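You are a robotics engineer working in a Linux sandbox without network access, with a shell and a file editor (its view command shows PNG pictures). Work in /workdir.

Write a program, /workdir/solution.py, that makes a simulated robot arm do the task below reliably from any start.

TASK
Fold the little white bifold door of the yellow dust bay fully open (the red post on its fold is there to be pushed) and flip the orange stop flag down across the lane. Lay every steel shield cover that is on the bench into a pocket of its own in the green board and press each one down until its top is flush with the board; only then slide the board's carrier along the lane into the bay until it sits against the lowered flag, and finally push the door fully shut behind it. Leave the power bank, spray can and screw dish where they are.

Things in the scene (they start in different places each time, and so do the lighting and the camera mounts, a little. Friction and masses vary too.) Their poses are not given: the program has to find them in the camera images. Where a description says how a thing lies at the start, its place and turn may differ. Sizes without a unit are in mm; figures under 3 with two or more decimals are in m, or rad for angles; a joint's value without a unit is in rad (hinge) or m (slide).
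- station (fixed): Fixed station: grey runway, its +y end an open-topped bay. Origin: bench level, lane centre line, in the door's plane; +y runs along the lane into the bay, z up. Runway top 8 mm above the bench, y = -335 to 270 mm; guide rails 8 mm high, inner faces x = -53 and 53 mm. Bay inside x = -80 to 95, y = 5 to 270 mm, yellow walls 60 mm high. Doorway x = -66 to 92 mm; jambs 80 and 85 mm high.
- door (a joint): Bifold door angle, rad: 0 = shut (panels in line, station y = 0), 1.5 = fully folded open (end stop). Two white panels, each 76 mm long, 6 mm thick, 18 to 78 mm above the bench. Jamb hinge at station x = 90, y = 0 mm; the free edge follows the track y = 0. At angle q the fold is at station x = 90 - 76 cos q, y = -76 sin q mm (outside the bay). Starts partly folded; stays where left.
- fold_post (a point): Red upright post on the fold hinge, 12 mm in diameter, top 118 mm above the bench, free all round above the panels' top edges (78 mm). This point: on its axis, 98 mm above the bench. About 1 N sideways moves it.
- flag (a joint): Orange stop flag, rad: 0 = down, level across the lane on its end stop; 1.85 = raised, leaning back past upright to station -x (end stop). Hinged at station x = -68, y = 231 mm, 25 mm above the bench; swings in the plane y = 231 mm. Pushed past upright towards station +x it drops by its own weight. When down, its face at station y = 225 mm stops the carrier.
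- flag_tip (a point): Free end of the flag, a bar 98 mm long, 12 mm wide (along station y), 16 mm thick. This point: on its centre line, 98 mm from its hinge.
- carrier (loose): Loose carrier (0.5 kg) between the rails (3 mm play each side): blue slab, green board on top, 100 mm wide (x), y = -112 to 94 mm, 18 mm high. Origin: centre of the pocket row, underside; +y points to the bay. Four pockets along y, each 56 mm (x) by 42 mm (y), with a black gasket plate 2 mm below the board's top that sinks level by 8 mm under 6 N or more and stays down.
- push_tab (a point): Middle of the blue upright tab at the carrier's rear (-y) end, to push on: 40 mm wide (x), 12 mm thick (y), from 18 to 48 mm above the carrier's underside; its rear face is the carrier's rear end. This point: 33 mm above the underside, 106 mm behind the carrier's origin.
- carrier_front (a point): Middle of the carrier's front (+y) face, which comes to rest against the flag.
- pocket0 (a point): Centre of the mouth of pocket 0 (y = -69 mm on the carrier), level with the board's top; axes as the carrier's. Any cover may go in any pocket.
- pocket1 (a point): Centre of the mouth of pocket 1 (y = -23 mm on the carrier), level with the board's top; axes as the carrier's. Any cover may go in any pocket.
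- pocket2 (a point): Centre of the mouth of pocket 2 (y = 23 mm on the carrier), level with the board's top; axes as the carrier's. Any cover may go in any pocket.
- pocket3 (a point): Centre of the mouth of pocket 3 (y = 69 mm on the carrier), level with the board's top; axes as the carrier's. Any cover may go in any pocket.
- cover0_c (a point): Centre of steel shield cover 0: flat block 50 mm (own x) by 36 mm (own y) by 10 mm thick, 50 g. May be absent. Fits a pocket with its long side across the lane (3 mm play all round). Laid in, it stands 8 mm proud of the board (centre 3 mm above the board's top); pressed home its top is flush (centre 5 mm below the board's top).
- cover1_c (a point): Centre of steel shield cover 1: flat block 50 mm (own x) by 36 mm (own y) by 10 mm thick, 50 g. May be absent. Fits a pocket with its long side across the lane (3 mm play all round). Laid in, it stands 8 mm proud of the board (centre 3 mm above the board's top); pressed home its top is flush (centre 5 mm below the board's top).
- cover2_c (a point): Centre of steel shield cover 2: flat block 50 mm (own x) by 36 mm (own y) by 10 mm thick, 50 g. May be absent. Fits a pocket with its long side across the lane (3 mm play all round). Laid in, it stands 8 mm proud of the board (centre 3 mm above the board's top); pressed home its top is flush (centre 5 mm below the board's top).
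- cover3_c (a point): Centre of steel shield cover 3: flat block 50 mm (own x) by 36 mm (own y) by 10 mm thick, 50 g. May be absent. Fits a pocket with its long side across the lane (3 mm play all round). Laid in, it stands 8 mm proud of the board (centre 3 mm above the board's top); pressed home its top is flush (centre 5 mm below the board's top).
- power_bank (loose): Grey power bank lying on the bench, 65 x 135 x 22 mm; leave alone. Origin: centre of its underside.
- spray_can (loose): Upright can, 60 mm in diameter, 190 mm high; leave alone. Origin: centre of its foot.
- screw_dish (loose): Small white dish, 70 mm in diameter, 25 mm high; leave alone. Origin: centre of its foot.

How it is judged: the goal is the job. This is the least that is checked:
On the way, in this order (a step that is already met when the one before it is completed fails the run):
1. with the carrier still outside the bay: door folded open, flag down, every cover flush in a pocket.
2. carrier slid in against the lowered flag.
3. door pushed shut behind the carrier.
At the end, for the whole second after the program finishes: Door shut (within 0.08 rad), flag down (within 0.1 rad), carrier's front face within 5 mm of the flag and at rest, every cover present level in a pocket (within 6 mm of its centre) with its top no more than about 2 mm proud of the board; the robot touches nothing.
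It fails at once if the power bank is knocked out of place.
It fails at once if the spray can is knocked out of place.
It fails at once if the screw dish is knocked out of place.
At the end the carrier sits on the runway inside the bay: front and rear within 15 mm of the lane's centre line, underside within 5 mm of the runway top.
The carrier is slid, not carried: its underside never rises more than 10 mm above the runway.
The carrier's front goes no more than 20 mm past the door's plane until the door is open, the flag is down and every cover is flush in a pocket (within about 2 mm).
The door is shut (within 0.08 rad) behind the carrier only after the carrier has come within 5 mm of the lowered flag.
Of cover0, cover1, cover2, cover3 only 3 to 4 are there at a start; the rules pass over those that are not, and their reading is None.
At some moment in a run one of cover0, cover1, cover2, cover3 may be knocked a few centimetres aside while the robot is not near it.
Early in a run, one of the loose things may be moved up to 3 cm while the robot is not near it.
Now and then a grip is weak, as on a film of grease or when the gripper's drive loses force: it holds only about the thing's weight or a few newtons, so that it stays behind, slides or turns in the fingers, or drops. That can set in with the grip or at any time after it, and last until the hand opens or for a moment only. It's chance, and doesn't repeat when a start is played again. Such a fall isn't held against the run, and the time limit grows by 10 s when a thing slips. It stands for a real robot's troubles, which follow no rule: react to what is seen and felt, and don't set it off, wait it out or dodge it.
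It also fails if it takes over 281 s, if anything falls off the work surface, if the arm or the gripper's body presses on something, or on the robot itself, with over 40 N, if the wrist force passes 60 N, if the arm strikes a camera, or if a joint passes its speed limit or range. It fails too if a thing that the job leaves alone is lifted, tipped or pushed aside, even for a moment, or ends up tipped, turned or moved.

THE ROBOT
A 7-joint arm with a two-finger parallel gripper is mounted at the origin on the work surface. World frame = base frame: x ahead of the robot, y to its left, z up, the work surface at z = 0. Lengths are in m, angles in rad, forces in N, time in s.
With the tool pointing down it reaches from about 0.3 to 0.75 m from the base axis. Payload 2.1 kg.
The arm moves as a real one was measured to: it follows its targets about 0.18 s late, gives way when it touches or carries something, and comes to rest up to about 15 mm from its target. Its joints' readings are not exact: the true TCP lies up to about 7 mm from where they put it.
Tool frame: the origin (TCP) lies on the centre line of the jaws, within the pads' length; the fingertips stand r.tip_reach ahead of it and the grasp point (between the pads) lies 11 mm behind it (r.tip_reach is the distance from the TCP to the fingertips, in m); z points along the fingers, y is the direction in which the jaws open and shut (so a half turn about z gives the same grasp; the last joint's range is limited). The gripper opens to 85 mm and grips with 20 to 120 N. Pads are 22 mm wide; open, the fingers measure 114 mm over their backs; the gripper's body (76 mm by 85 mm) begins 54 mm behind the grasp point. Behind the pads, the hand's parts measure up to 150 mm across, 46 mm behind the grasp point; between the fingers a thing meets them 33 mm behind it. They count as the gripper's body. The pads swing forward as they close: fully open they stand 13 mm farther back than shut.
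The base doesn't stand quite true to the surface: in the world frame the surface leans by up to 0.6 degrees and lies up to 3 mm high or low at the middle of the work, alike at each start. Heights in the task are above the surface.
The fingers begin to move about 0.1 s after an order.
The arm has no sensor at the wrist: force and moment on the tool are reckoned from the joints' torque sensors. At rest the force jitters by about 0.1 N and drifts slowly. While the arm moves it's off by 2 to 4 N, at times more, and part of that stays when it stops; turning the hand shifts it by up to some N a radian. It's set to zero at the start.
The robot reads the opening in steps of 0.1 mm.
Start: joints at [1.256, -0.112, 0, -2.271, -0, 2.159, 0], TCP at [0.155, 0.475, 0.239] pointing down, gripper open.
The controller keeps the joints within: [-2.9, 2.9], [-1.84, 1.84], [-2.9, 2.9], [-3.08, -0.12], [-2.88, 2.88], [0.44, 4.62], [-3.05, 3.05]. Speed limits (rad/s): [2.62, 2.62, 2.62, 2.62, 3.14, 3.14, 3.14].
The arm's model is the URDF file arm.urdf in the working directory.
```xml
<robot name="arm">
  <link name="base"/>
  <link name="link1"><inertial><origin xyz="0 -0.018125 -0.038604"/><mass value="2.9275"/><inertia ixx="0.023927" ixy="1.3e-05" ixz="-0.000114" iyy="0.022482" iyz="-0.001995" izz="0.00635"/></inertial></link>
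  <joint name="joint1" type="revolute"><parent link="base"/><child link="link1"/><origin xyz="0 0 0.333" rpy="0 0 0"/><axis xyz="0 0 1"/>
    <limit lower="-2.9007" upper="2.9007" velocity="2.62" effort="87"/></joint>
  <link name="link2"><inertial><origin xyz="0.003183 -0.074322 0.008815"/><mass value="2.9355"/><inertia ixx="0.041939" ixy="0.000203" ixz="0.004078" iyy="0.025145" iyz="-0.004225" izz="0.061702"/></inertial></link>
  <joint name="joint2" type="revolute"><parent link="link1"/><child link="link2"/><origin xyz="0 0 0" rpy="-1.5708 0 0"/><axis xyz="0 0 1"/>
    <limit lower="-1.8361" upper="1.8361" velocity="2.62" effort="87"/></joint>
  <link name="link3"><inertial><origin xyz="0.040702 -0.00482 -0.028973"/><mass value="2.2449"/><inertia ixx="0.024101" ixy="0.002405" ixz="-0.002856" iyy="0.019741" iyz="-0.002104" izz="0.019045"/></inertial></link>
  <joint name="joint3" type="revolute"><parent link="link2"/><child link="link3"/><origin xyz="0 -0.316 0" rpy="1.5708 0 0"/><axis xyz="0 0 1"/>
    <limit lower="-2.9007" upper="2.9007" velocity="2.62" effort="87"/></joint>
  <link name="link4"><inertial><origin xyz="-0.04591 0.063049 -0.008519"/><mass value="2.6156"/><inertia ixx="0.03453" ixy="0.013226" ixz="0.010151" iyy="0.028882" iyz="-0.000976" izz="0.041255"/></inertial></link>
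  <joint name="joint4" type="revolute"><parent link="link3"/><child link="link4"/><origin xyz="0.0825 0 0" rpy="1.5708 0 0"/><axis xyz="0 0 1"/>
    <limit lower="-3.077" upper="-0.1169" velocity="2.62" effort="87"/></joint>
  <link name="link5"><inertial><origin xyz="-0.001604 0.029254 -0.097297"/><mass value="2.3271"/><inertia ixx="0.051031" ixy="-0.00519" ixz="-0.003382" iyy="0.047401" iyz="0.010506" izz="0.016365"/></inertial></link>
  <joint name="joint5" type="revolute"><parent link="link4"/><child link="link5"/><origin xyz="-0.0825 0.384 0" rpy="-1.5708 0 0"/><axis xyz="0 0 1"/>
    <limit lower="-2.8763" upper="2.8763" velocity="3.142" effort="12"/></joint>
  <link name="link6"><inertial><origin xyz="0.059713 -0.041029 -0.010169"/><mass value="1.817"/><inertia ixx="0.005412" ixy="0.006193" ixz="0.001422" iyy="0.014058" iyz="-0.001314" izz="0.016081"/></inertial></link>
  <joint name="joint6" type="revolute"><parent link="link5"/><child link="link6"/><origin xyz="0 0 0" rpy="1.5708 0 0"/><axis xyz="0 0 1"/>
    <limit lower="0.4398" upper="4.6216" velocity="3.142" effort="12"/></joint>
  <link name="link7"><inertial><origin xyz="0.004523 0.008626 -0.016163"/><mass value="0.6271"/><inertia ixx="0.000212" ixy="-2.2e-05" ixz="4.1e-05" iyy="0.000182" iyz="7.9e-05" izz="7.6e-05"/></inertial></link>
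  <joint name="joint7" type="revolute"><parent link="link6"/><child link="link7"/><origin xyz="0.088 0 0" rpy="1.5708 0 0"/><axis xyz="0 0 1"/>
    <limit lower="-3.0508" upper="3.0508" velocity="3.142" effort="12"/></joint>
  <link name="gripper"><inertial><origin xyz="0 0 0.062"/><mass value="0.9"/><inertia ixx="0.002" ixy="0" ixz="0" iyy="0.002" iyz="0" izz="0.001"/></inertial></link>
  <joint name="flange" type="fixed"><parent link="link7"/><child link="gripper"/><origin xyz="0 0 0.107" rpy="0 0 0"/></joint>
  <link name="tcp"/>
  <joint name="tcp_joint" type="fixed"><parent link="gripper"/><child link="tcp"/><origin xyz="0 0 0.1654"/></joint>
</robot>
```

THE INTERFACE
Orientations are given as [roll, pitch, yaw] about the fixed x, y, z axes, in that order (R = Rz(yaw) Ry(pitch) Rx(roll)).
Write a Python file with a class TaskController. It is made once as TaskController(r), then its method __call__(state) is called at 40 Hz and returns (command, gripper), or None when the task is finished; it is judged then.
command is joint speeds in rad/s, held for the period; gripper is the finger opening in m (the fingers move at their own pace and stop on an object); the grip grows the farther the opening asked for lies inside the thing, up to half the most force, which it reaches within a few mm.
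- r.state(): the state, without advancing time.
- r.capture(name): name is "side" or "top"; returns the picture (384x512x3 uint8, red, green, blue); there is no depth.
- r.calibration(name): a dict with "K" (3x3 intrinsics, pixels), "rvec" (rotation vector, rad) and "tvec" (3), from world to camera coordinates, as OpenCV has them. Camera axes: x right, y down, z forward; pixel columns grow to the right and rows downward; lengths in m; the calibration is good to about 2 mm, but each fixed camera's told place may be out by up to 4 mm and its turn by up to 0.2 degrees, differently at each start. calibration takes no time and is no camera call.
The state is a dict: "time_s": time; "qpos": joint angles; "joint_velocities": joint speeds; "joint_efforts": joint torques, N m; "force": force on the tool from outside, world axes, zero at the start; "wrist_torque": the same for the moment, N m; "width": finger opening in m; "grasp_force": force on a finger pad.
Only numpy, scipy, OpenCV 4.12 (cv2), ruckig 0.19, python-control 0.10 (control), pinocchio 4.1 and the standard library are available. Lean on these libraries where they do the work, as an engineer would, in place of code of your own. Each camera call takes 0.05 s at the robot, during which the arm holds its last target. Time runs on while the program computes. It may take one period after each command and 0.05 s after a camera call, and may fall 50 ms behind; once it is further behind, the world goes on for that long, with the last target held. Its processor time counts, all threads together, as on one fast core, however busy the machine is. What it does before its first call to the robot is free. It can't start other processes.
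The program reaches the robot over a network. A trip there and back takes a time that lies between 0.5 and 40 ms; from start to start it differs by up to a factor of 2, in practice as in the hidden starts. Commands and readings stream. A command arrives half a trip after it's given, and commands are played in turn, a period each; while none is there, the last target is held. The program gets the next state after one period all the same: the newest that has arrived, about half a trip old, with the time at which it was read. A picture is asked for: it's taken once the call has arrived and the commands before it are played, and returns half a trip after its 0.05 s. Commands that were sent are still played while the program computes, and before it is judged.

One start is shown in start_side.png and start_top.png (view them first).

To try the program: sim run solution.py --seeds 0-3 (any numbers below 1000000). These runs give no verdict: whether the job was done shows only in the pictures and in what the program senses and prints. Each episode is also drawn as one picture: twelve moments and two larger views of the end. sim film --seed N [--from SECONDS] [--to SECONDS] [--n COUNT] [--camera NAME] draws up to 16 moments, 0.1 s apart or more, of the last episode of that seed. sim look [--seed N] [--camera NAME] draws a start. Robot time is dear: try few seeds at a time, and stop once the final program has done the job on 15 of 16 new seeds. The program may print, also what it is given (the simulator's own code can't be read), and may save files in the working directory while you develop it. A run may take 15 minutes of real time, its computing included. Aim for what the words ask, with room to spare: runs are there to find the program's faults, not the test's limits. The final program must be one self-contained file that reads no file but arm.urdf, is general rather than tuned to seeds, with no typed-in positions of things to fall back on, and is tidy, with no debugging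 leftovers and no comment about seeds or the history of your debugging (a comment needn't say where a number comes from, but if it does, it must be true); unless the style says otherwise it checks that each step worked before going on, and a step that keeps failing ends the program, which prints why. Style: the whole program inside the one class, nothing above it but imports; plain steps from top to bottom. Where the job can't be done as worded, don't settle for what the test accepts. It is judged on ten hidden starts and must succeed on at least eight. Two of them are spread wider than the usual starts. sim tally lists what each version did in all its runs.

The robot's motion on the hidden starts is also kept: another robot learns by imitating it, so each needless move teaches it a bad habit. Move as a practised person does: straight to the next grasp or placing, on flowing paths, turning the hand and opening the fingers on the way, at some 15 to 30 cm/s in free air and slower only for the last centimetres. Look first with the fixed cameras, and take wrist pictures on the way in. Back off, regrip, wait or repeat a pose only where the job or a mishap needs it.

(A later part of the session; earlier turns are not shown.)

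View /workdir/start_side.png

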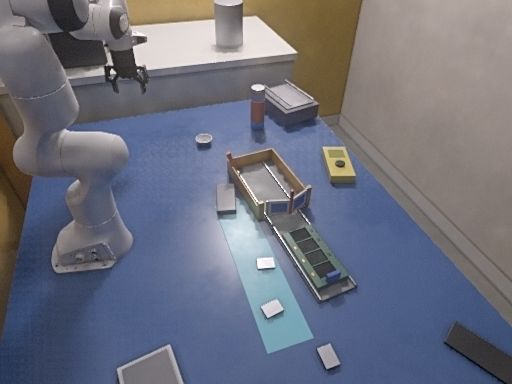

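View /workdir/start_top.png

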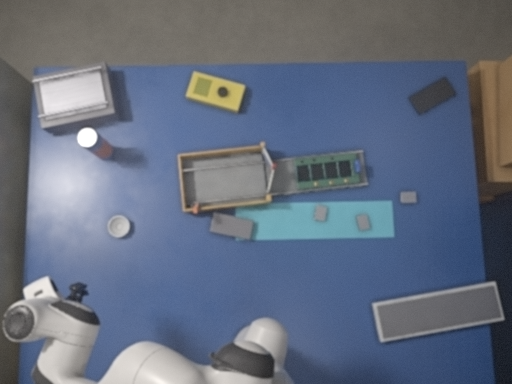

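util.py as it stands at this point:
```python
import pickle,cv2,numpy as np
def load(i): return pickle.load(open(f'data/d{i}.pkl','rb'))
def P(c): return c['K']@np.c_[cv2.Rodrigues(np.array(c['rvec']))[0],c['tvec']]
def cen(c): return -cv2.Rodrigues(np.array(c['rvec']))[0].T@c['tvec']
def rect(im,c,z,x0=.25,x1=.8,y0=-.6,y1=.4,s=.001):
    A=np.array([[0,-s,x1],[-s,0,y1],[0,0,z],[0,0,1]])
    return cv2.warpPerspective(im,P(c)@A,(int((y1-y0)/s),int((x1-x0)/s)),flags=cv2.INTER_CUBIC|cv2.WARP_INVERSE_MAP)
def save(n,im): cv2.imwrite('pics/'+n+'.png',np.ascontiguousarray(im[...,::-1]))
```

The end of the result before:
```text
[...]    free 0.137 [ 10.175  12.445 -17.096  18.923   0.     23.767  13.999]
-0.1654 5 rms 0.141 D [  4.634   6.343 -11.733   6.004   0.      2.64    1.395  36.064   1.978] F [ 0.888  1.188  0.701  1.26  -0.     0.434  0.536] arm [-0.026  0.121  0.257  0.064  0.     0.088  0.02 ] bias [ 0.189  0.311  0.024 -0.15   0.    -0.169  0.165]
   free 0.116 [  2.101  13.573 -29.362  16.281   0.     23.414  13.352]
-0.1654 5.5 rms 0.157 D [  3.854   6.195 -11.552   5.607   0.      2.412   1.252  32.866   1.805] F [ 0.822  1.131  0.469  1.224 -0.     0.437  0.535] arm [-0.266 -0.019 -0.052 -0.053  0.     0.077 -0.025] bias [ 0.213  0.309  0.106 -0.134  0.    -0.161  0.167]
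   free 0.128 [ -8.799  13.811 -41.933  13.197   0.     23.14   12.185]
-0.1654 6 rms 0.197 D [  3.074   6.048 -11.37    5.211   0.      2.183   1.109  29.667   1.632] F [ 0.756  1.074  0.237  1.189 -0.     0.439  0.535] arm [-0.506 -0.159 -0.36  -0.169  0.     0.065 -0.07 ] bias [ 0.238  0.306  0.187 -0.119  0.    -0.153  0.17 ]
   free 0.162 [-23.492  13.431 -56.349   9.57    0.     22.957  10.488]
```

```bash
cd /workdir; cat > armsim.py <<'E'
import numpy as np, pinocchio as pin
m=pin.buildModelFromUrdf('arm.urdf');d=m.createData();FL=m.getFrameId('gripper');TCP=m.getFrameId('tcp')
KQ=np.array([40,30,50,25,35,25,10.]);DQ=np.array([4,6,5,5,3,2,1.]);KX=np.array([400]*3+[15]*3);DX=np.array([37]*3+[2]*3)
F0=np.array([.85,1.17,.7,1.25,.7,.43,.535]);B0=np.array([.2,.31,0,-.15,0,-.17,.165])
def fk(q): pin.framesForwardKinematics(m,d,q);return d.oMf[TCP].translation.copy()
class Arm:
    def __init__(s,q,F=F0,B=B0,delay=5.2,arm=.1):
        s.q=q.copy();s.v=np.zeros(7);s.h=[q.copy()]*9;s.F=F;s.B=B;s.dl=delay;s.f=np.zeros(7);s.arm=arm
    def step(s,qt):
        s.h=s.h[1:]+[qt.copy()];n=5;dt=.025/n
        J=pin.computeFrameJacobian(m,d,s.q,FL,pin.LOCAL_WORLD_ALIGNED);K=np.diag(KQ)+J.T@(KX[:,None]*J);D=np.diag(DQ)+J.T@(DX[:,None]*J)
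        M=pin.crba(m,d,s.q);M=np.triu(M)+np.triu(M,1).T+np.eye(7)*s.arm;A=np.linalg.inv(M+dt*D)
        for k in range(n):
            x=8-s.dl+(k+.5)/n;i=int(x);u=s.h[i]+(x-i)*(s.h[i+1]-s.h[i])
            v=s.v+dt*A@(K@(u-s.q)-D@s.v+s.B-pin.nonLinearEffects(m,d,s.q,s.v)+pin.computeGeneralizedGravity(m,d,s.q)+s.f)
            for it in range(6):
                for j in range(7):
                    fn=min(max(s.f[j]-v[j]/(dt*A[j,j]),-s.F[j]),s.F[j]);v+=dt*A[:,j]*(fn-s.f[j]);s.f[j]=fn
            s.v=v;s.q=s.q+dt*v
if __name__=='__main__':
    import pickle
    from scipy.optimize import least_squares
    np.set_printoptions(precision=3,suppress=True,linewidth=150)
    L,_,_=pickle.load(open('data/p2.pkl','rb'));L=[l for l in L if l['time_s']<17.5]
    def res(x):
        a=Arm(L[0]['qpos'],x[:7],x[7:14],x[14],x[15]);o=[]
        for l in L: o.append(a.q-l['qpos']);a.step(l['qt'])
        return np.ravel(o)*1e3
    x=np.r_[F0,B0+.01,5.2,.1];print(res(x).reshape(-1,7).std(0))
    r=least_squares(res,x,diff_step=2e-2,max_nfev=8,loss='soft_l1',x_scale=.1);print(r.x,r.fun.reshape(-1,7).std(0))
E
time python armsim.py
```

```text
[2.421 3.523 2.223 3.79  0.004 2.929 6.605]
[ 0.872  1.188  0.684  1.3    0.7    0.421  0.551  0.247  0.329 -0.032 -0.137  0.01  -0.151  0.184  5.228  0.004] [2.139 1.921 2.058 2.336 0.004 2.411 5.073]

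real	0m30.536s
user	0m31.446s
sys	0m0.193s
```

```bash
cd /workdir; cat > tune.py <<'E'
from armsim import *
import sys
np.set_printoptions(precision=2,suppress=True,linewidth=150)
def ik(p,q):
    R=pin.rpy.rpyToMatrix(np.pi,0,p[3]); q=q.copy()
    for _ in range(3):
        pin.framesForwardKinematics(m,d,q);T=d.oMf[TCP]; e=np.r_[p[:3]-T.translation,pin.log3(R@T.rotation.T)]
        J=pin.computeFrameJacobian(m,d,q,TCP,pin.LOCAL_WORLD_ALIGNED); k=[0,1,3,4,5,6]
        q[k]+=np.linalg.solve(J[:,k],e)
    return q
def path(p,ws,n=16):
    P=[p];T=[0]
    for w,v in ws: w=np.array(w);T.append(T[-1]+max(np.linalg.norm(w[:3]-P[-1][:3])/v,abs(w[3]-P[-1][3])/1.6));P.append(w)
    t=np.arange(-n,T[-1]*40+n+1)/40;h=np.hanning(n+2)[1:-1]
    return np.array([np.convolve(np.interp(t,T,c),h/h.sum(),'valid') for c in np.array(P).T]).T
def trial(seed,kp,ki,ks,fs,v0):
    rg=np.random.default_rng(seed);q=np.array([0,.1,0,-2.2,0,2.3,-1.]);p=np.array([.55,-.2,.06,1.57])
    for _ in range(4):q=ik(p,q)
    a=Arm(q,F0*rg.uniform(.75,1.25,7),B0+rg.uniform(-.15,.15,7),rg.uniform(4.9,5.5),.03)
    R=[];marks=[]
    def add(ws,hold=0):
        nonlocal p
        R.extend(path(p,ws));p=R[-1];R.extend([p]*(hold+5));marks.append(len(R)-1)
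    c=np.array([rg.uniform(.36,.5),rg.uniform(-.45,-.05),0,rg.uniform(0,2)]);z=np.array([0,0,1,0.]);g=np.array([rg.uniform(.5,.65),rg.uniform(-.35,-.15),0,1.57])
    add([(p+z*.02,.2),(c+z*.07,.25),(c+z*.025,.15),(c+z*.01,.04)],2);R.extend([p]*20)
    add([(c+z*.07,.2),(g+z*.07,.25),(g+z*.04,.08)],4)
    g=g+np.r_[rg.uniform(-.007,.007,2),0,0]
    add([(g+z*.038,.03),(g+z*.031,.015)],0)
    Q=[q]
    for r in R:Q.append(ik(r,Q[-1]))
    Q=np.array(Q[1:]);V=np.gradient(Q,.025,axis=0);A=np.gradient(V,.025,axis=0)
    I=np.zeros(7);s=np.zeros(7);E=[];U=[]
    for i in range(len(Q)):
        e=Q[max(i-5,0)]-a.q;E.append(fk(a.q)-fk(Q[max(i-5,0)]))
        J=pin.computeFrameJacobian(m,d,Q[i],FL,pin.LOCAL_WORLD_ALIGNED);K=np.diag(KQ)+J.T@(KX[:,None]*J);D=np.diag(DQ)+J.T@(DX[:,None]*J)
        ed=V[max(i-5,0)]-a.v
        s=np.clip(s+np.clip((V[i]+ks*e)/v0,-.4,.4),-1,1)
        I+=ki*.025*K@e
        tau=pin.rnea(m,d,Q[i],V[i],A[i])-pin.computeGeneralizedGravity(m,d,Q[i])+D@V[i]+fs*F0*s+I-B0
        u=Q[i]+np.linalg.solve(K,tau)+kp*e;U.append(u);a.step(u)
    E=np.array(E)*1e3
    return [np.linalg.norm(E[k,:2]) for k in marks]+[abs(E[k,2]) for k in marks]+[np.linalg.norm(E,axis=1).max(),np.abs(np.diff(U,axis=0)).max()*40]
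if __name__=='__main__':
  from multiprocessing import Pool
  with Pool(4) as P:
    for par in [(0,0,0,1,.03),(0,1.5,0,1,.03),(.3,1.5,0,1,.03),(.3,2.5,0,1,.03),(.3,1.5,2,1,.03),(.3,1.5,2,.9,.03),(.3,1.5,4,.9,.03),(.3,1.5,2,.9,.015),(.3,1.5,2,.9,.06),(.6,1.5,2,.9,.03),(.6,2.5,2,.9,.03),(0,1.5,2,.9,.03),(.3,.7,3,1,.03)]:
        r=np.array(P.starmap(trial,[(s,*par) for s in range(16)]));print(par,r.mean(0),r.max(0))
E
export OMP_NUM_THREADS=1; time python tune.py
```

```text
(0, 0, 0, 1, 0.03) [1.27 1.4  1.2  0.6  0.52 0.57 4.09 1.24] [2.04 2.35 2.09 1.43 0.97 1.21 5.12 1.89]
(0, 1.5, 0, 1, 0.03) [1.78 1.91 1.77 0.94 0.65 0.66 5.93 1.24] [2.64 3.97 2.56 2.34 1.67 1.85 8.17 1.89]
(0.3, 1.5, 0, 1, 0.03) [1.58 1.72 1.51 0.61 0.66 0.49 5.8  1.25] [2.47 4.13 2.7  1.76 1.34 1.7  8.04 1.89]
(0.3, 2.5, 0, 1, 0.03) [1.66 1.96 1.18 0.98 1.13 1.07 7.9  1.25] [ 3.03  4.1   2.32  2.46  2.32  3.   11.77  1.89]
(0.3, 1.5, 2, 1, 0.03) [0.81 1.2  1.02 0.89 1.14 0.45 4.77 1.23] [1.54 2.22 2.18 2.14 2.09 1.35 6.29 1.89]
(0.3, 1.5, 2, 0.9, 0.03) [0.77 1.01 0.45 0.55 0.87 0.32 4.74 1.19] [1.26 2.   1.18 1.56 1.6  0.82 6.49 1.9 ]
(0.3, 1.5, 4, 0.9, 0.03) [0.6  0.98 0.46 0.56 0.69 0.38 4.84 1.21] [1.06 1.71 1.   1.41 1.51 0.93 6.45 1.9 ]
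(0.3, 1.5, 2, 0.9, 0.015) [0.63 0.95 0.41 0.55 0.71 0.31 4.73 1.21] [1.07 1.74 1.03 1.6  1.52 0.77 6.45 1.9 ]
(0.3, 1.5, 2, 0.9, 0.06) [0.96 1.07 0.61 0.49 1.09 0.41 4.82 1.19] [1.48 2.29 1.66 1.41 2.07 0.89 6.64 1.89]
(0.6, 1.5, 2, 0.9, 0.03) [0.85 1.25 0.69 0.61 1.46 0.34 5.07 1.21] [1.15 2.86 1.62 1.38 3.15 0.84 7.23 1.9 ]
(0.6, 2.5, 2, 0.9, 0.03) [0.86 1.57 0.87 0.82 1.8  0.56 5.62 1.18] [1.58 3.16 2.49 1.78 3.96 1.41 7.8  1.9 ]
(0, 1.5, 2, 0.9, 0.03) [0.88 1.16 0.48 0.64 0.91 0.55 4.48 1.18] [1.36 2.3  1.07 1.83 1.81 1.4  5.97 1.89]
(0.3, 0.7, 3, 1, 0.03) [0.69 0.98 0.73 0.67 0.76 0.54 4.5  1.23] [1.04 1.65 1.8  1.63 1.71 1.48 6.04 1.89]

real	0m14.442s
user	0m52.309s
sys	0m0.173s
```

```bash
cd /workdir; cat > vis0.py <<'E'
from util import *
def outline(x0,x1,y0,y1,z,step=.005):
    c=np.array([[x0,y0],[x1,y0],[x1,y1],[x0,y1],[x0,y0]]);o=[]
    for k in range(4):
        d=c[k+1]-c[k];L=np.hypot(*d);t=np.linspace(.003,L-.003,max(2,int(L/step)))[:,None]/L
        o.append(np.c_[c[k]+t*d,np.tile([z,-d[1]/L,d[0]/L,k],(len(t),1))])
    return np.vstack(o)
def contrast(Pm,im,e,poses,dl=.0025):
    c,s=np.cos(poses[:,2:3]),np.sin(poses[:,2:3]);o=[]
    for k in(dl,-dl):
        x,y=e[:,0]+k*e[:,3],e[:,1]+k*e[:,4]
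        X=np.stack([poses[:,:1]+c*x-s*y,poses[:,1:2]+s*x+c*y,e[:,2]+0*c],-1)@Pm[:,:3].T+Pm[:,3]
        o.append(cv2.remap(im,(X[...,:2]/X[...,2:]).astype('f4'),None,cv2.INTER_CUBIC))
    return o[0]-o[1]
def search(f,p,steps,n):
    steps=np.array(steps,float)
    for l in range(5):
        g=np.stack(np.meshgrid(*[np.arange(-k,k+1) for k in n]),-1).reshape(-1,3)*steps+p
        s=f(g);p=g[s.argmax()];steps/=2;n=(2,2,2) if l==0 else (1,1,1)
    return p,s.max()
board=np.vstack([outline(-.05,.05,-.112,.094,.026)]+[outline(-.028,.028,y-.021,y+.021,.026)*[1,1,1,-1,-1,1] for y in(-.069,-.023,.023,.069)])
bay=np.vstack([outline(-.09,.105,0,.28,.06),outline(-.08,.095,0,.27,.06)*[1,1,1,-1,-1,1]]);bay=bay[bay[:,5]>0]
def frame(im,c,p,z,x0,x1,y0,y1,s=.0005):
    cs,sn=np.cos(p[2]),np.sin(p[2])
    A=np.array([[cs,-sn,0,p[0]],[sn,cs,0,p[1]],[0,0,1,0],[0,0,0,1]])@np.array([[0,-s,x1],[-s,0,y1],[0,0,z],[0,0,1]])
    return cv2.warpPerspective(im,P(c)@A,(round((y1-y0)/s),round((x1-x0)/s)),flags=cv2.INTER_CUBIC|cv2.WARP_INVERSE_MAP)
if __name__=='__main__':
  np.set_printoptions(precision=1,suppress=True,linewidth=170)
  acc={};D=[]
  for i in range(20):
    d=load(i);r={}
    im=rect(d['top'][0],d['top_cal'],.026,s=.004).astype('f4');g=(im[...,1]-np.maximum(im[...,0],im[...,2])>10)&(im[...,1]<1.6*im[...,2]+0)&(im[...,1]>1.15*im[...,2])
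    n,lab,st,ce=cv2.connectedComponentsWithStats(cv2.morphologyEx(g.astype('u1'),cv2.MORPH_CLOSE,np.ones((15,15))));k=st[1:,4].argmax()+1
    p0=np.array([.8-ce[k,1]*.004,.4-ce[k,0]*.004+.009,0])
    for c in('top','side'):
        im=d[c][0].astype('f4');G=im[...,1]-(im[...,0]+im[...,2])/2;Y=(im[...,0]+im[...,1])/2-im[...,2];Pm=P(d[c+'_cal'])
        p,s=search(lambda g:contrast(Pm,G,board,g).mean(1),p0,(.003,.003,.03),(4,4,7));r[c]=p
        p2,s2=search(lambda g:contrast(Pm,im[...,1].copy(),board[-144:],g).mean(1),p,(.001,.001,.01),(2,2,2));r[c+'L']=p2
        b,sb=search(lambda g:contrast(Pm,np.maximum(Y,0),bay,g).mean(1),p+[-.21*np.sin(p[2]),.21*np.cos(p[2]),0],(.003,.003,.015),(4,14,3));r[c+'b']=b
        acc.setdefault(c+'c',[]).append(frame(d[c][0],d[c+'_cal'],p2,.026,-.12,.12,-.14,.11))
        acc.setdefault(c+'b',[]).append(frame(d[c][0],d[c+'_cal'],b,.06,-.12,.12,-.35,.3))
    D.append(np.r_[r['topL']-r['sideL'],r['topb']-r['sideb'],r['top']-r['topL'],r['side']-r['sideL']]*1e3)
    print(i,r['topb']*1e3,r['top']*1e3,D[-1])
  print(np.mean(D,0),np.std(D,0))
  save('a',np.vstack([np.hstack([np.mean(acc[c+k],0) for k in'bc']) for c in('top','side')]).astype('u1'))
E
python vis0.py
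```

View /workdir/pics/a.png

```text
0 [548.5  96.9 -92.8] [ 531.2  -81.4 -105. ] [  6.6   5.6   1.3   8.    7.9 -13.1   1.2   2.4  -8.1   1.2  -3.4   2.5]
1 [549.3  88.5  96.6] [ 567.8 -103.1   91.9] [-1.2 14.9  2.5  6.6 20.3 21.6  0.4  2.5  1.3  1.2 -2.5  7.5]
2 [612.  -47.2 -78.7] [ 599.4 -232.1  -84.4] [ 3.5 -0.6 -1.9  6.2  4.7  3.8  0.8  2.1 -2.5  0.3 -2.2 -4.4]
3 [588.1  75.5  18.8] [ 594.9 -118.    24.4] [ 2.4 12.4  5.   6.3  9.7  0.   0.8  2.3  7.5 -0.7  3.4  6.9]
4 [576.   98.6 -82.5] [560.8 -94.5 -93.8] [ -0.9   2.2  -6.3   1.    6.2 -17.8   1.4   1.8  -4.4   0.1  -3.   -1.3]
5 [561.4 -12.2 -41.2] [ 553.6 -205.6  -52.5] [ -0.8   2.4   1.3   4.8   1.    4.7   0.8   1.6 -10.6   1.1  -2.6  -1.9]
6 [450.7  76.4 -27.2] [ 454.3 -112.5  -13.1] [  0.2  -2.3   6.2 -24.5  -1.5  14.1   0.8   1.5  -2.5  -0.6  -2.3 -26.3]
7 [495.8 136.1 174.4] [529.6 -35.6 240. ] [  1.8  -0.1  -6.3  27.9 -34.8 -62.8  -3.4   3.4  -8.1  -1.7  -3.4 -16.3]
8 [542.8   9.2  59.1] [ 555.7 -212.5   65.6] [  3.5 -16.5  -0.6  11.6  20.9  28.1   1.3   0.2  11.9   0.3  -3.2   3.7]
9 [597.1 -47.9  57.2] [ 608.5 -227.1   48.8] [10.1  1.9 -3.7 18.5  4.8 14.1  0.5  2.4 -7.5  1.1 -3.4  1.9]
10 [528.3 -99.2 162.2] [ 566.  -294.2  228.7] [  3.1  18.8 -89.4  12.5 -30.7 -73.1  -3.4   3.3  34.4  -0.3  -1.9 -30.6]
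11 [599.6  84.4 -79.7] [580.6 -90.  -13.1] [   2.3   15.3 -135.6   39.2    1.4 -135.    -3.4    3.4   34.4   -1.1    3.4   33.8]
12 [602.   69.3 -59.1] [ 590.4 -130.6  -71.2] [ 5.6  1.3  0.  11.4 11.3  3.7  0.8  0.3 -9.4 -0.1 -3.4  1.9]
13 [524.3 158.3 184.7] [562.8 -11.2 251.2] [  3.   13.4  22.5  26.6 -33.9 -65.6  -3.4   3.4  24.4  -0.4  -2.8  33.8]
14 [ 611.7  211.7 -212.8] [ 547.6  -15.1 -253.1] [  1.6  -3.4 -43.8  31.3  67.2  56.2   0.1   3.4  10.   -2.2   0.3  15. ]
Traceback (most recent call last):
  File "/workdir/vis0.py", line 33, in <module>
    n,lab,st,ce=cv2.connectedComponentsWithStats(cv2.morphologyEx(g.astype('u1'),cv2.MORPH_CLOSE,np.ones((15,15))));k=st[1:,4].argmax()+1
                                                                                                                      ~~~~~~~~~~~~~~~^^
ValueError: attempt to get argmax of an empty sequence
```

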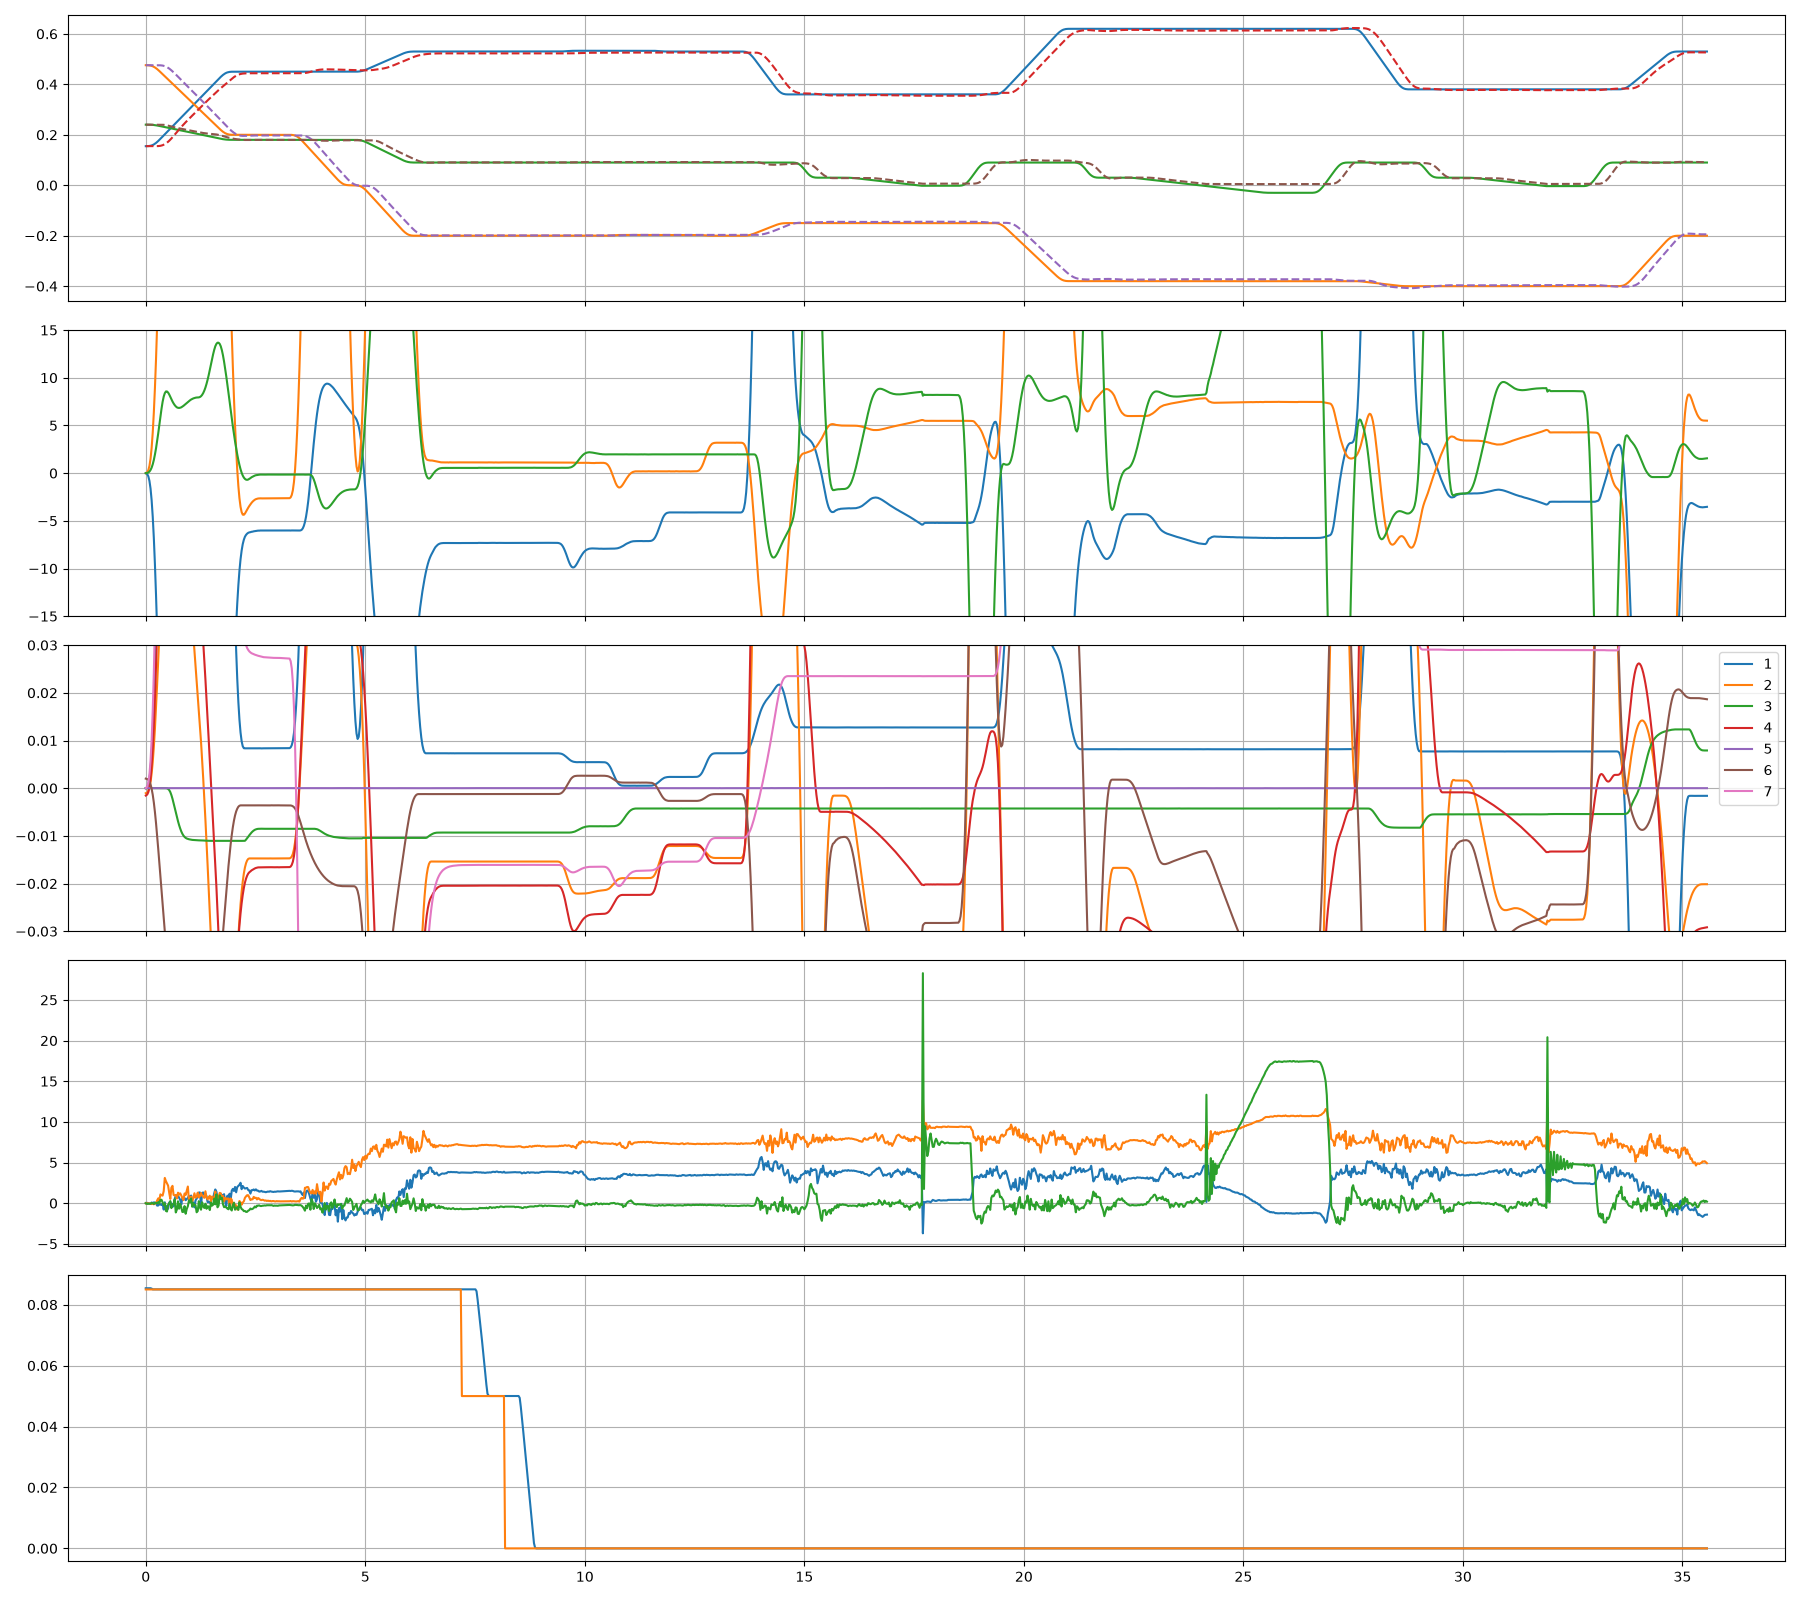

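```bash
cd /workdir; python - <<'E'
from util import *
o=[]
for i in (0,7,8,14,15,3):
    d=load(i);r=[]
    for c in('top','side'):
        im=rect(d[c][0],d[c+'_cal'],.026,.42,.68,-.42,.05,.001)
        f=im.astype('f4');G=f[...,1]-(f[...,0]+f[...,2])/2;G2=f[...,1]-np.maximum(f[...,0],f[...,2])
        r+=[im,np.repeat(np.clip(128+4*G2,0,255)[...,None],3,2).astype('u1')]
    o.append(np.hstack(r))
save('a',np.vstack(o))
d=load(0);save('b',cv2.resize(np.mean(d['side'],0).astype('u1')[190:265,245:325],None,fx=14,fy=14,interpolation=cv2.INTER_NEAREST))
E
```

View /workdir/pics/a.png

View /workdir/pics/b.png

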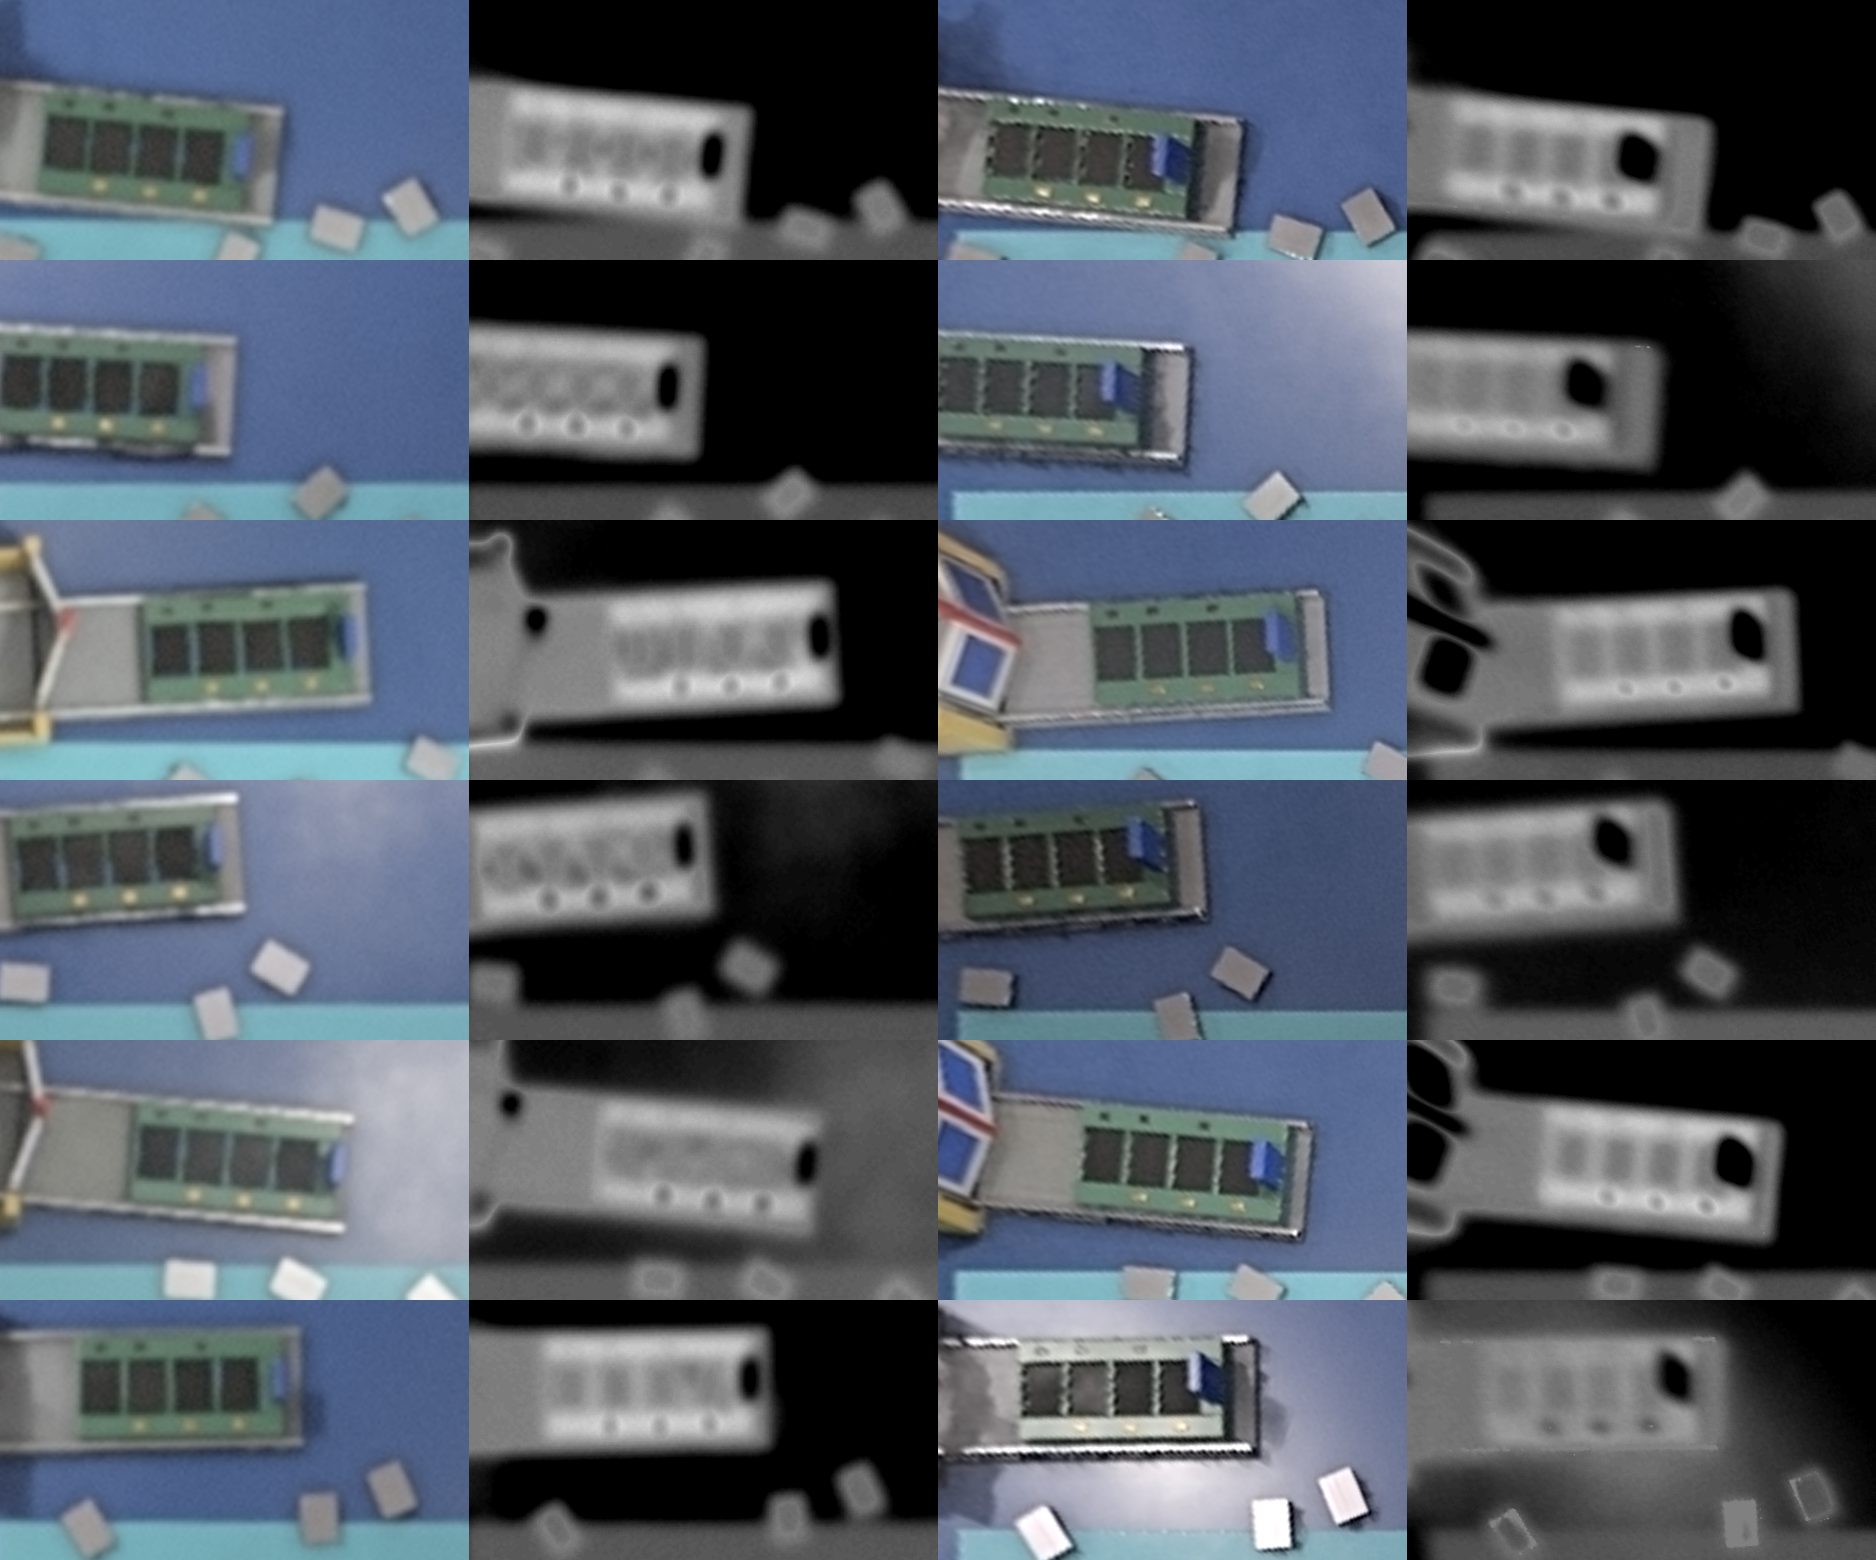

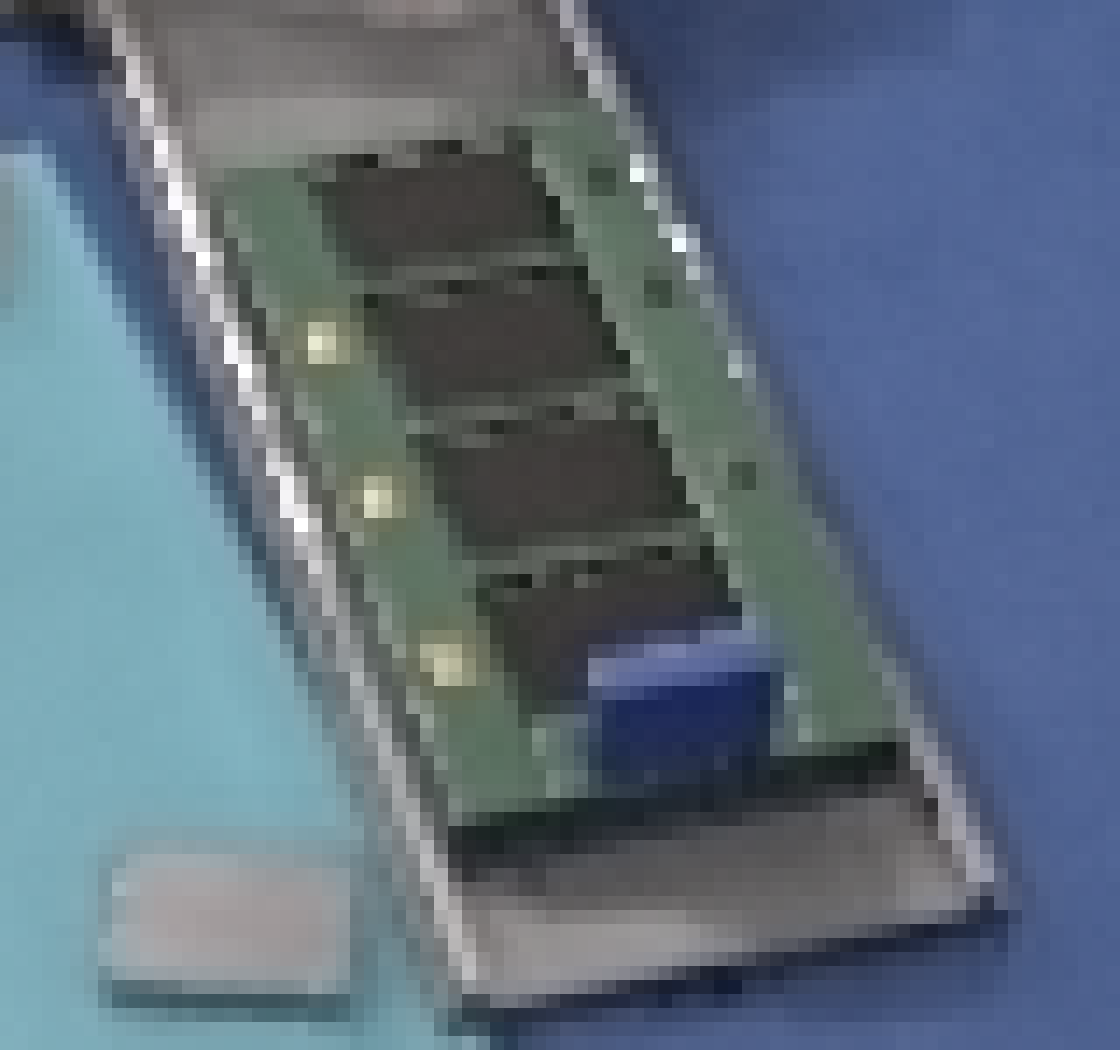

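```bash
cd /workdir; cat > vis1.py <<'E'
from vis0 import *
np.set_printoptions(precision=1,suppress=True,linewidth=170)
def sil(x0,x1,y0,y1,z,c,p):
    e=outline(x0,x1,y0,y1,z,.01);v=c[:2]-p[:2];cs,sn=np.cos(p[2]),np.sin(p[2]);v=np.array([cs*v[0]+sn*v[1],-sn*v[0]+cs*v[1]])
    e[((v-e[:,:2])*e[:,3:5]).sum(1)<0,2]=0;return e
acc={};D=[]
for i in range(20):
    d=load(i);r={}
    im=rect(d['top'][0],d['top_cal'],.026,s=.004).astype('f4');L=im@np.float32([.3,.59,.11]);G=im[...,1]-np.maximum(im[...,0],im[...,2])
    best=(-9,)
    yy,xx=np.mgrid[25:-26:-1,11:-12:-1].transpose(0,2,1)*.004
    T=(1-((abs(xx)<.028)&(abs(yy)<.09)&(abs((yy+.046)%.046-.023)<.021))).astype('f4')
    for a in np.arange(-.6,.61,.05):
        M=cv2.getRotationMatrix2D((125,68),-np.degrees(a),1)
        s=sum(cv2.matchTemplate(cv2.warpAffine(k,M,(250,137),borderMode=cv2.BORDER_REPLICATE),T,cv2.TM_CCOEFF_NORMED) for k in(L,G))
        _,m,_,u=cv2.minMaxLoc(s)
        if m>best[0]:
            u=cv2.invertAffineTransform(M)@[u[0]+25,u[1]+11,1];best=(m,np.array([.8-u[1]*.004,.4-u[0]*.004,a]))
    p0=best[1]
    for c in('top','side'):
        im=d[c][0].astype('f4');L=im@np.float32([.3,.59,.11]);Y=(im[...,0]+im[...,1])/2-im[...,2];Pm=P(d[c+'_cal'])
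        p,s=search(lambda g:contrast(Pm,L,board[-144:],g,.0015).mean(1),p0,(.002,.002,.02),(7,7,2));r[c]=p
        pb=p+[-.2*np.sin(p[2]),.2*np.cos(p[2]),0];C=cen(d[c+'_cal'])
        e=sil(-.09,.105,0,.28,.06,C,pb);e2=sil(-.06,.06,-.335,0,.016,C,pb);e=np.vstack([e[e[:,5]>0],e2[e2[:,5]!=2]])
        b,sb=search(lambda g:contrast(Pm,Y,e,g,.004).mean(1),pb,(.003,.004,.015),(2,14,3));r[c+'b']=b
        acc.setdefault(c+'c',[]).append(frame(d[c][0],d[c+'_cal'],p,.026,-.12,.12,-.14,.11))
        acc.setdefault(c+'b',[]).append(frame(d[c][0],d[c+'_cal'],r['topb']+r[c]-r['top'],.06,-.12,.12,-.35,.3))
    D.append(np.r_[r['top']-r['side'],r['topb']-r['sideb']-r['top']+r['side']]*1e3)
    print(i,round(best[0],2),r['topb']*1e3,r['top']*1e3,D[-1])
print(np.mean(D,0),np.std(D,0))
save('a',np.vstack([np.hstack([np.mean(acc[c+k],0) for k in'bc']) for c in('top','side')]).astype('u1'))
E
python vis1.py
```

View /workdir/pics/a.png

```text
0 1.54 [ 550.3  101.6 -104.1] [530.1 -83.7 -97.5] [ 6.6  5.1  0.  -0.6 -2.   1.9]
1 1.59 [550.5  93.1  84.7] [ 567.2 -105.6   91.3] [-1.4 15.1  6.2 -0.5 -2.6 -1.9]
2 1.52 [615.1 -43.3 -85.6] [ 598.7 -234.4  -83.7] [ 3.6 -0.7 -2.5  0.9 -1.5  0.9]
3 1.53 [590.4  78.9  16.6] [ 594.2 -120.4   13.8] [ 2.5  2.5  2.5 -0.1  0.7  1.9]
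4 1.59 [578.5 103.3 -93.4] [559.1 -96.4 -92.5] [ -1.    2.3 -10.    0.9  -3.4   7.5]
5 1.53 [563.   -8.1 -55. ] [ 552.8 -207.5  -40. ] [-0.8  2.4  1.2  0.3 -4.2 -5.6]
6 1.67 [497.6  78.8 -23.4] [ 491.2 -114.6  -22.5] [-2.5 -1.6  3.8 -1.3 -4.7  8.4]
7 1.51 [564.6 146.6 -59.7] [554.5 -39.9 -51.2] [ 2.7 -1.1  2.5  0.1 -4.   0.9]
8 1.59 [543.8  11.3  50.3] [ 552.9 -190.3   47.5] [ 2.1  6.  -6.3  0.5 -0.7 10.3]
9 1.58 [599.3 -44.3  45.9] [ 607.9 -229.5   52.5] [10.1  2.  -6.3  0.9 -3.4  4.7]
10 1.55 [605.  -89.2 -80.3] [ 588.4 -295.1  -77.5] [ 1.2 -1.6 -8.7  0.1 -3.9 11.2]
11 1.52 [605.2  89.5 -99.4] [586.3 -94.  -97.5] [-6.4 -0.3  2.5 -0.1 -2.2  4.7]
12 1.5 [604.2  74.2 -70.6] [ 589.7 -130.9  -65. ] [ 5.8  1.3 -1.3  1.7 -2.5 -1.9]
13 1.61 [595.  171.3 -54.4] [585.7 -14.5 -52.5] [ 7.9  3.  -2.5 -0.8 -1.3  5.6]
14 1.39 [586.3 139.   70.9] [601.3 -56.9  77.5] [ 1.4  8.5  5.  -0.1 -1.6 -1.9]
15 1.51 [579.9  29.8 -91.9] [ 560.8 -177.4  -90. ] [ 2.2  6.5  2.5  0.1 -2.7  0.9]
16 1.53 [515.5  90.6 -31.9] [ 508.2 -121.   -41.2] [ -2.   -0.8 -11.2   0.6  -0.8  13.1]
17 1.56 [593.4  17.8 -35. ] [ 586.8 -182.1  -23.7] [-3.1  7.9 -1.2  0.6 -3.  -3.8]
18 1.61 [617.2   9.3 -90. ] [ 598.7 -185.6  -90. ] [-0.4  0.1 -3.8 -0.4 -4.1  9.4]
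19 1.49 [463.4 -38.5 -86.2] [ 445.8 -229.3  -82.5] [ 1.4  6.3  5.  -0.6 -2.4  2.8]
[ 1.5  3.1 -1.1  0.1 -2.5  3.5] [3.9 4.2 5.1 0.7 1.4 5.1]
```

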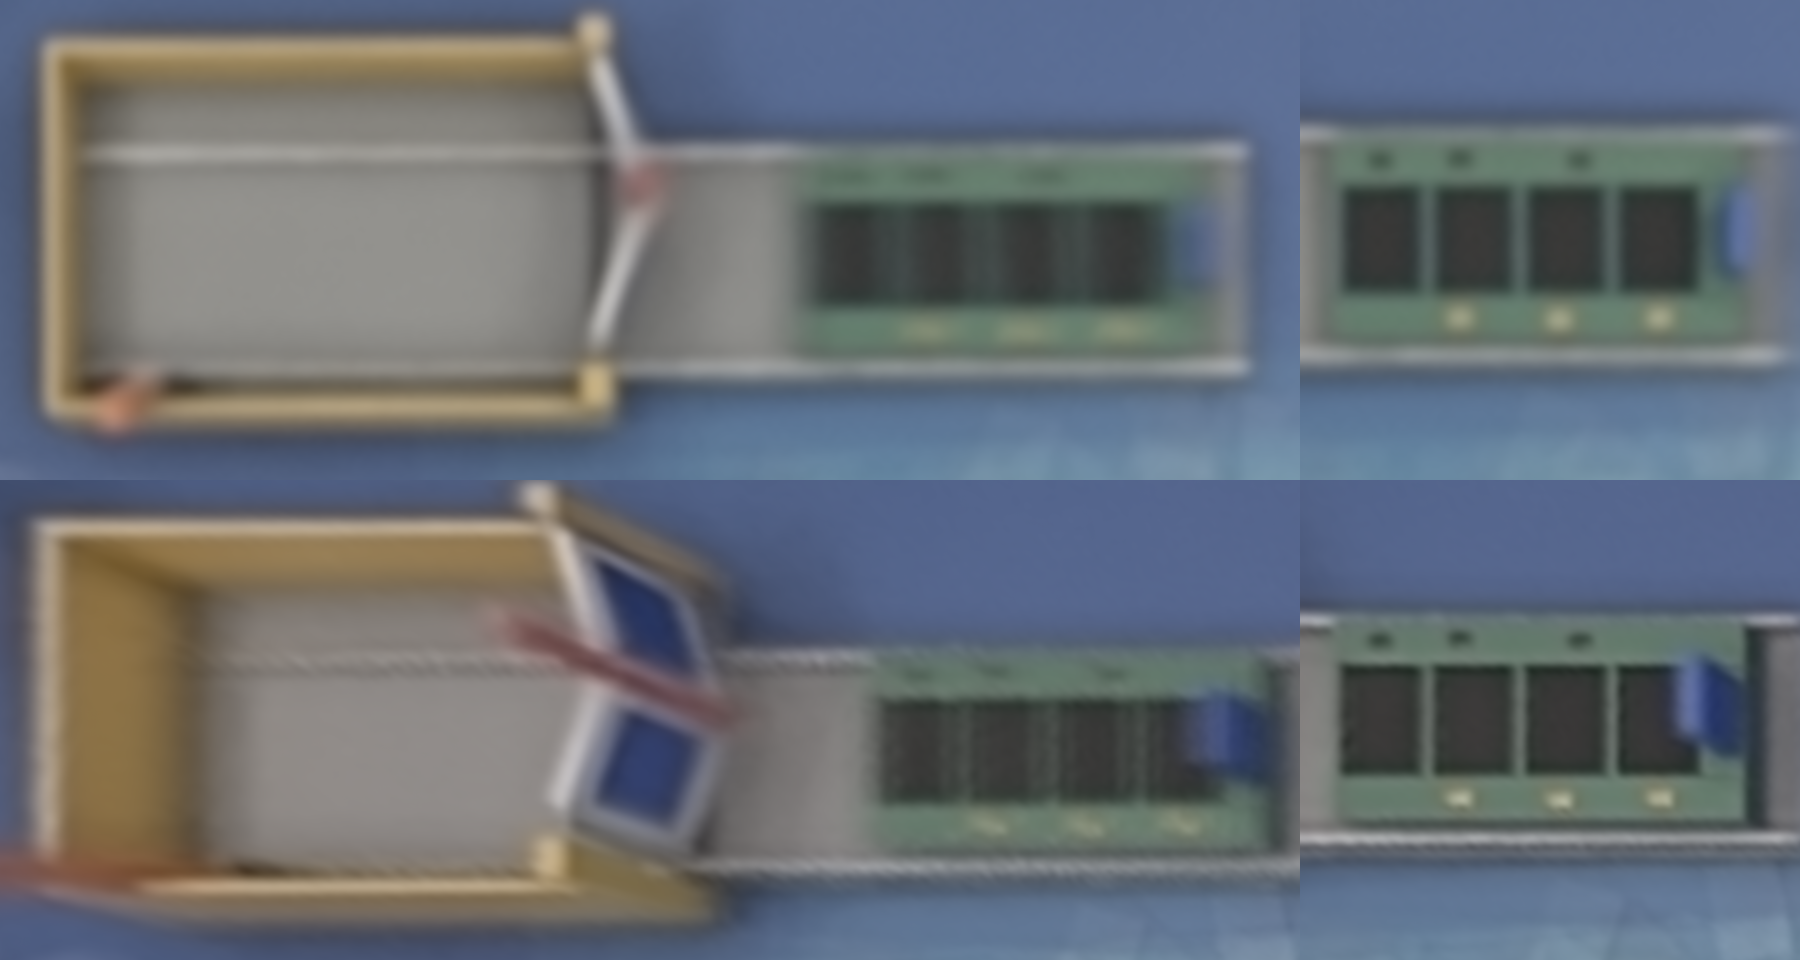

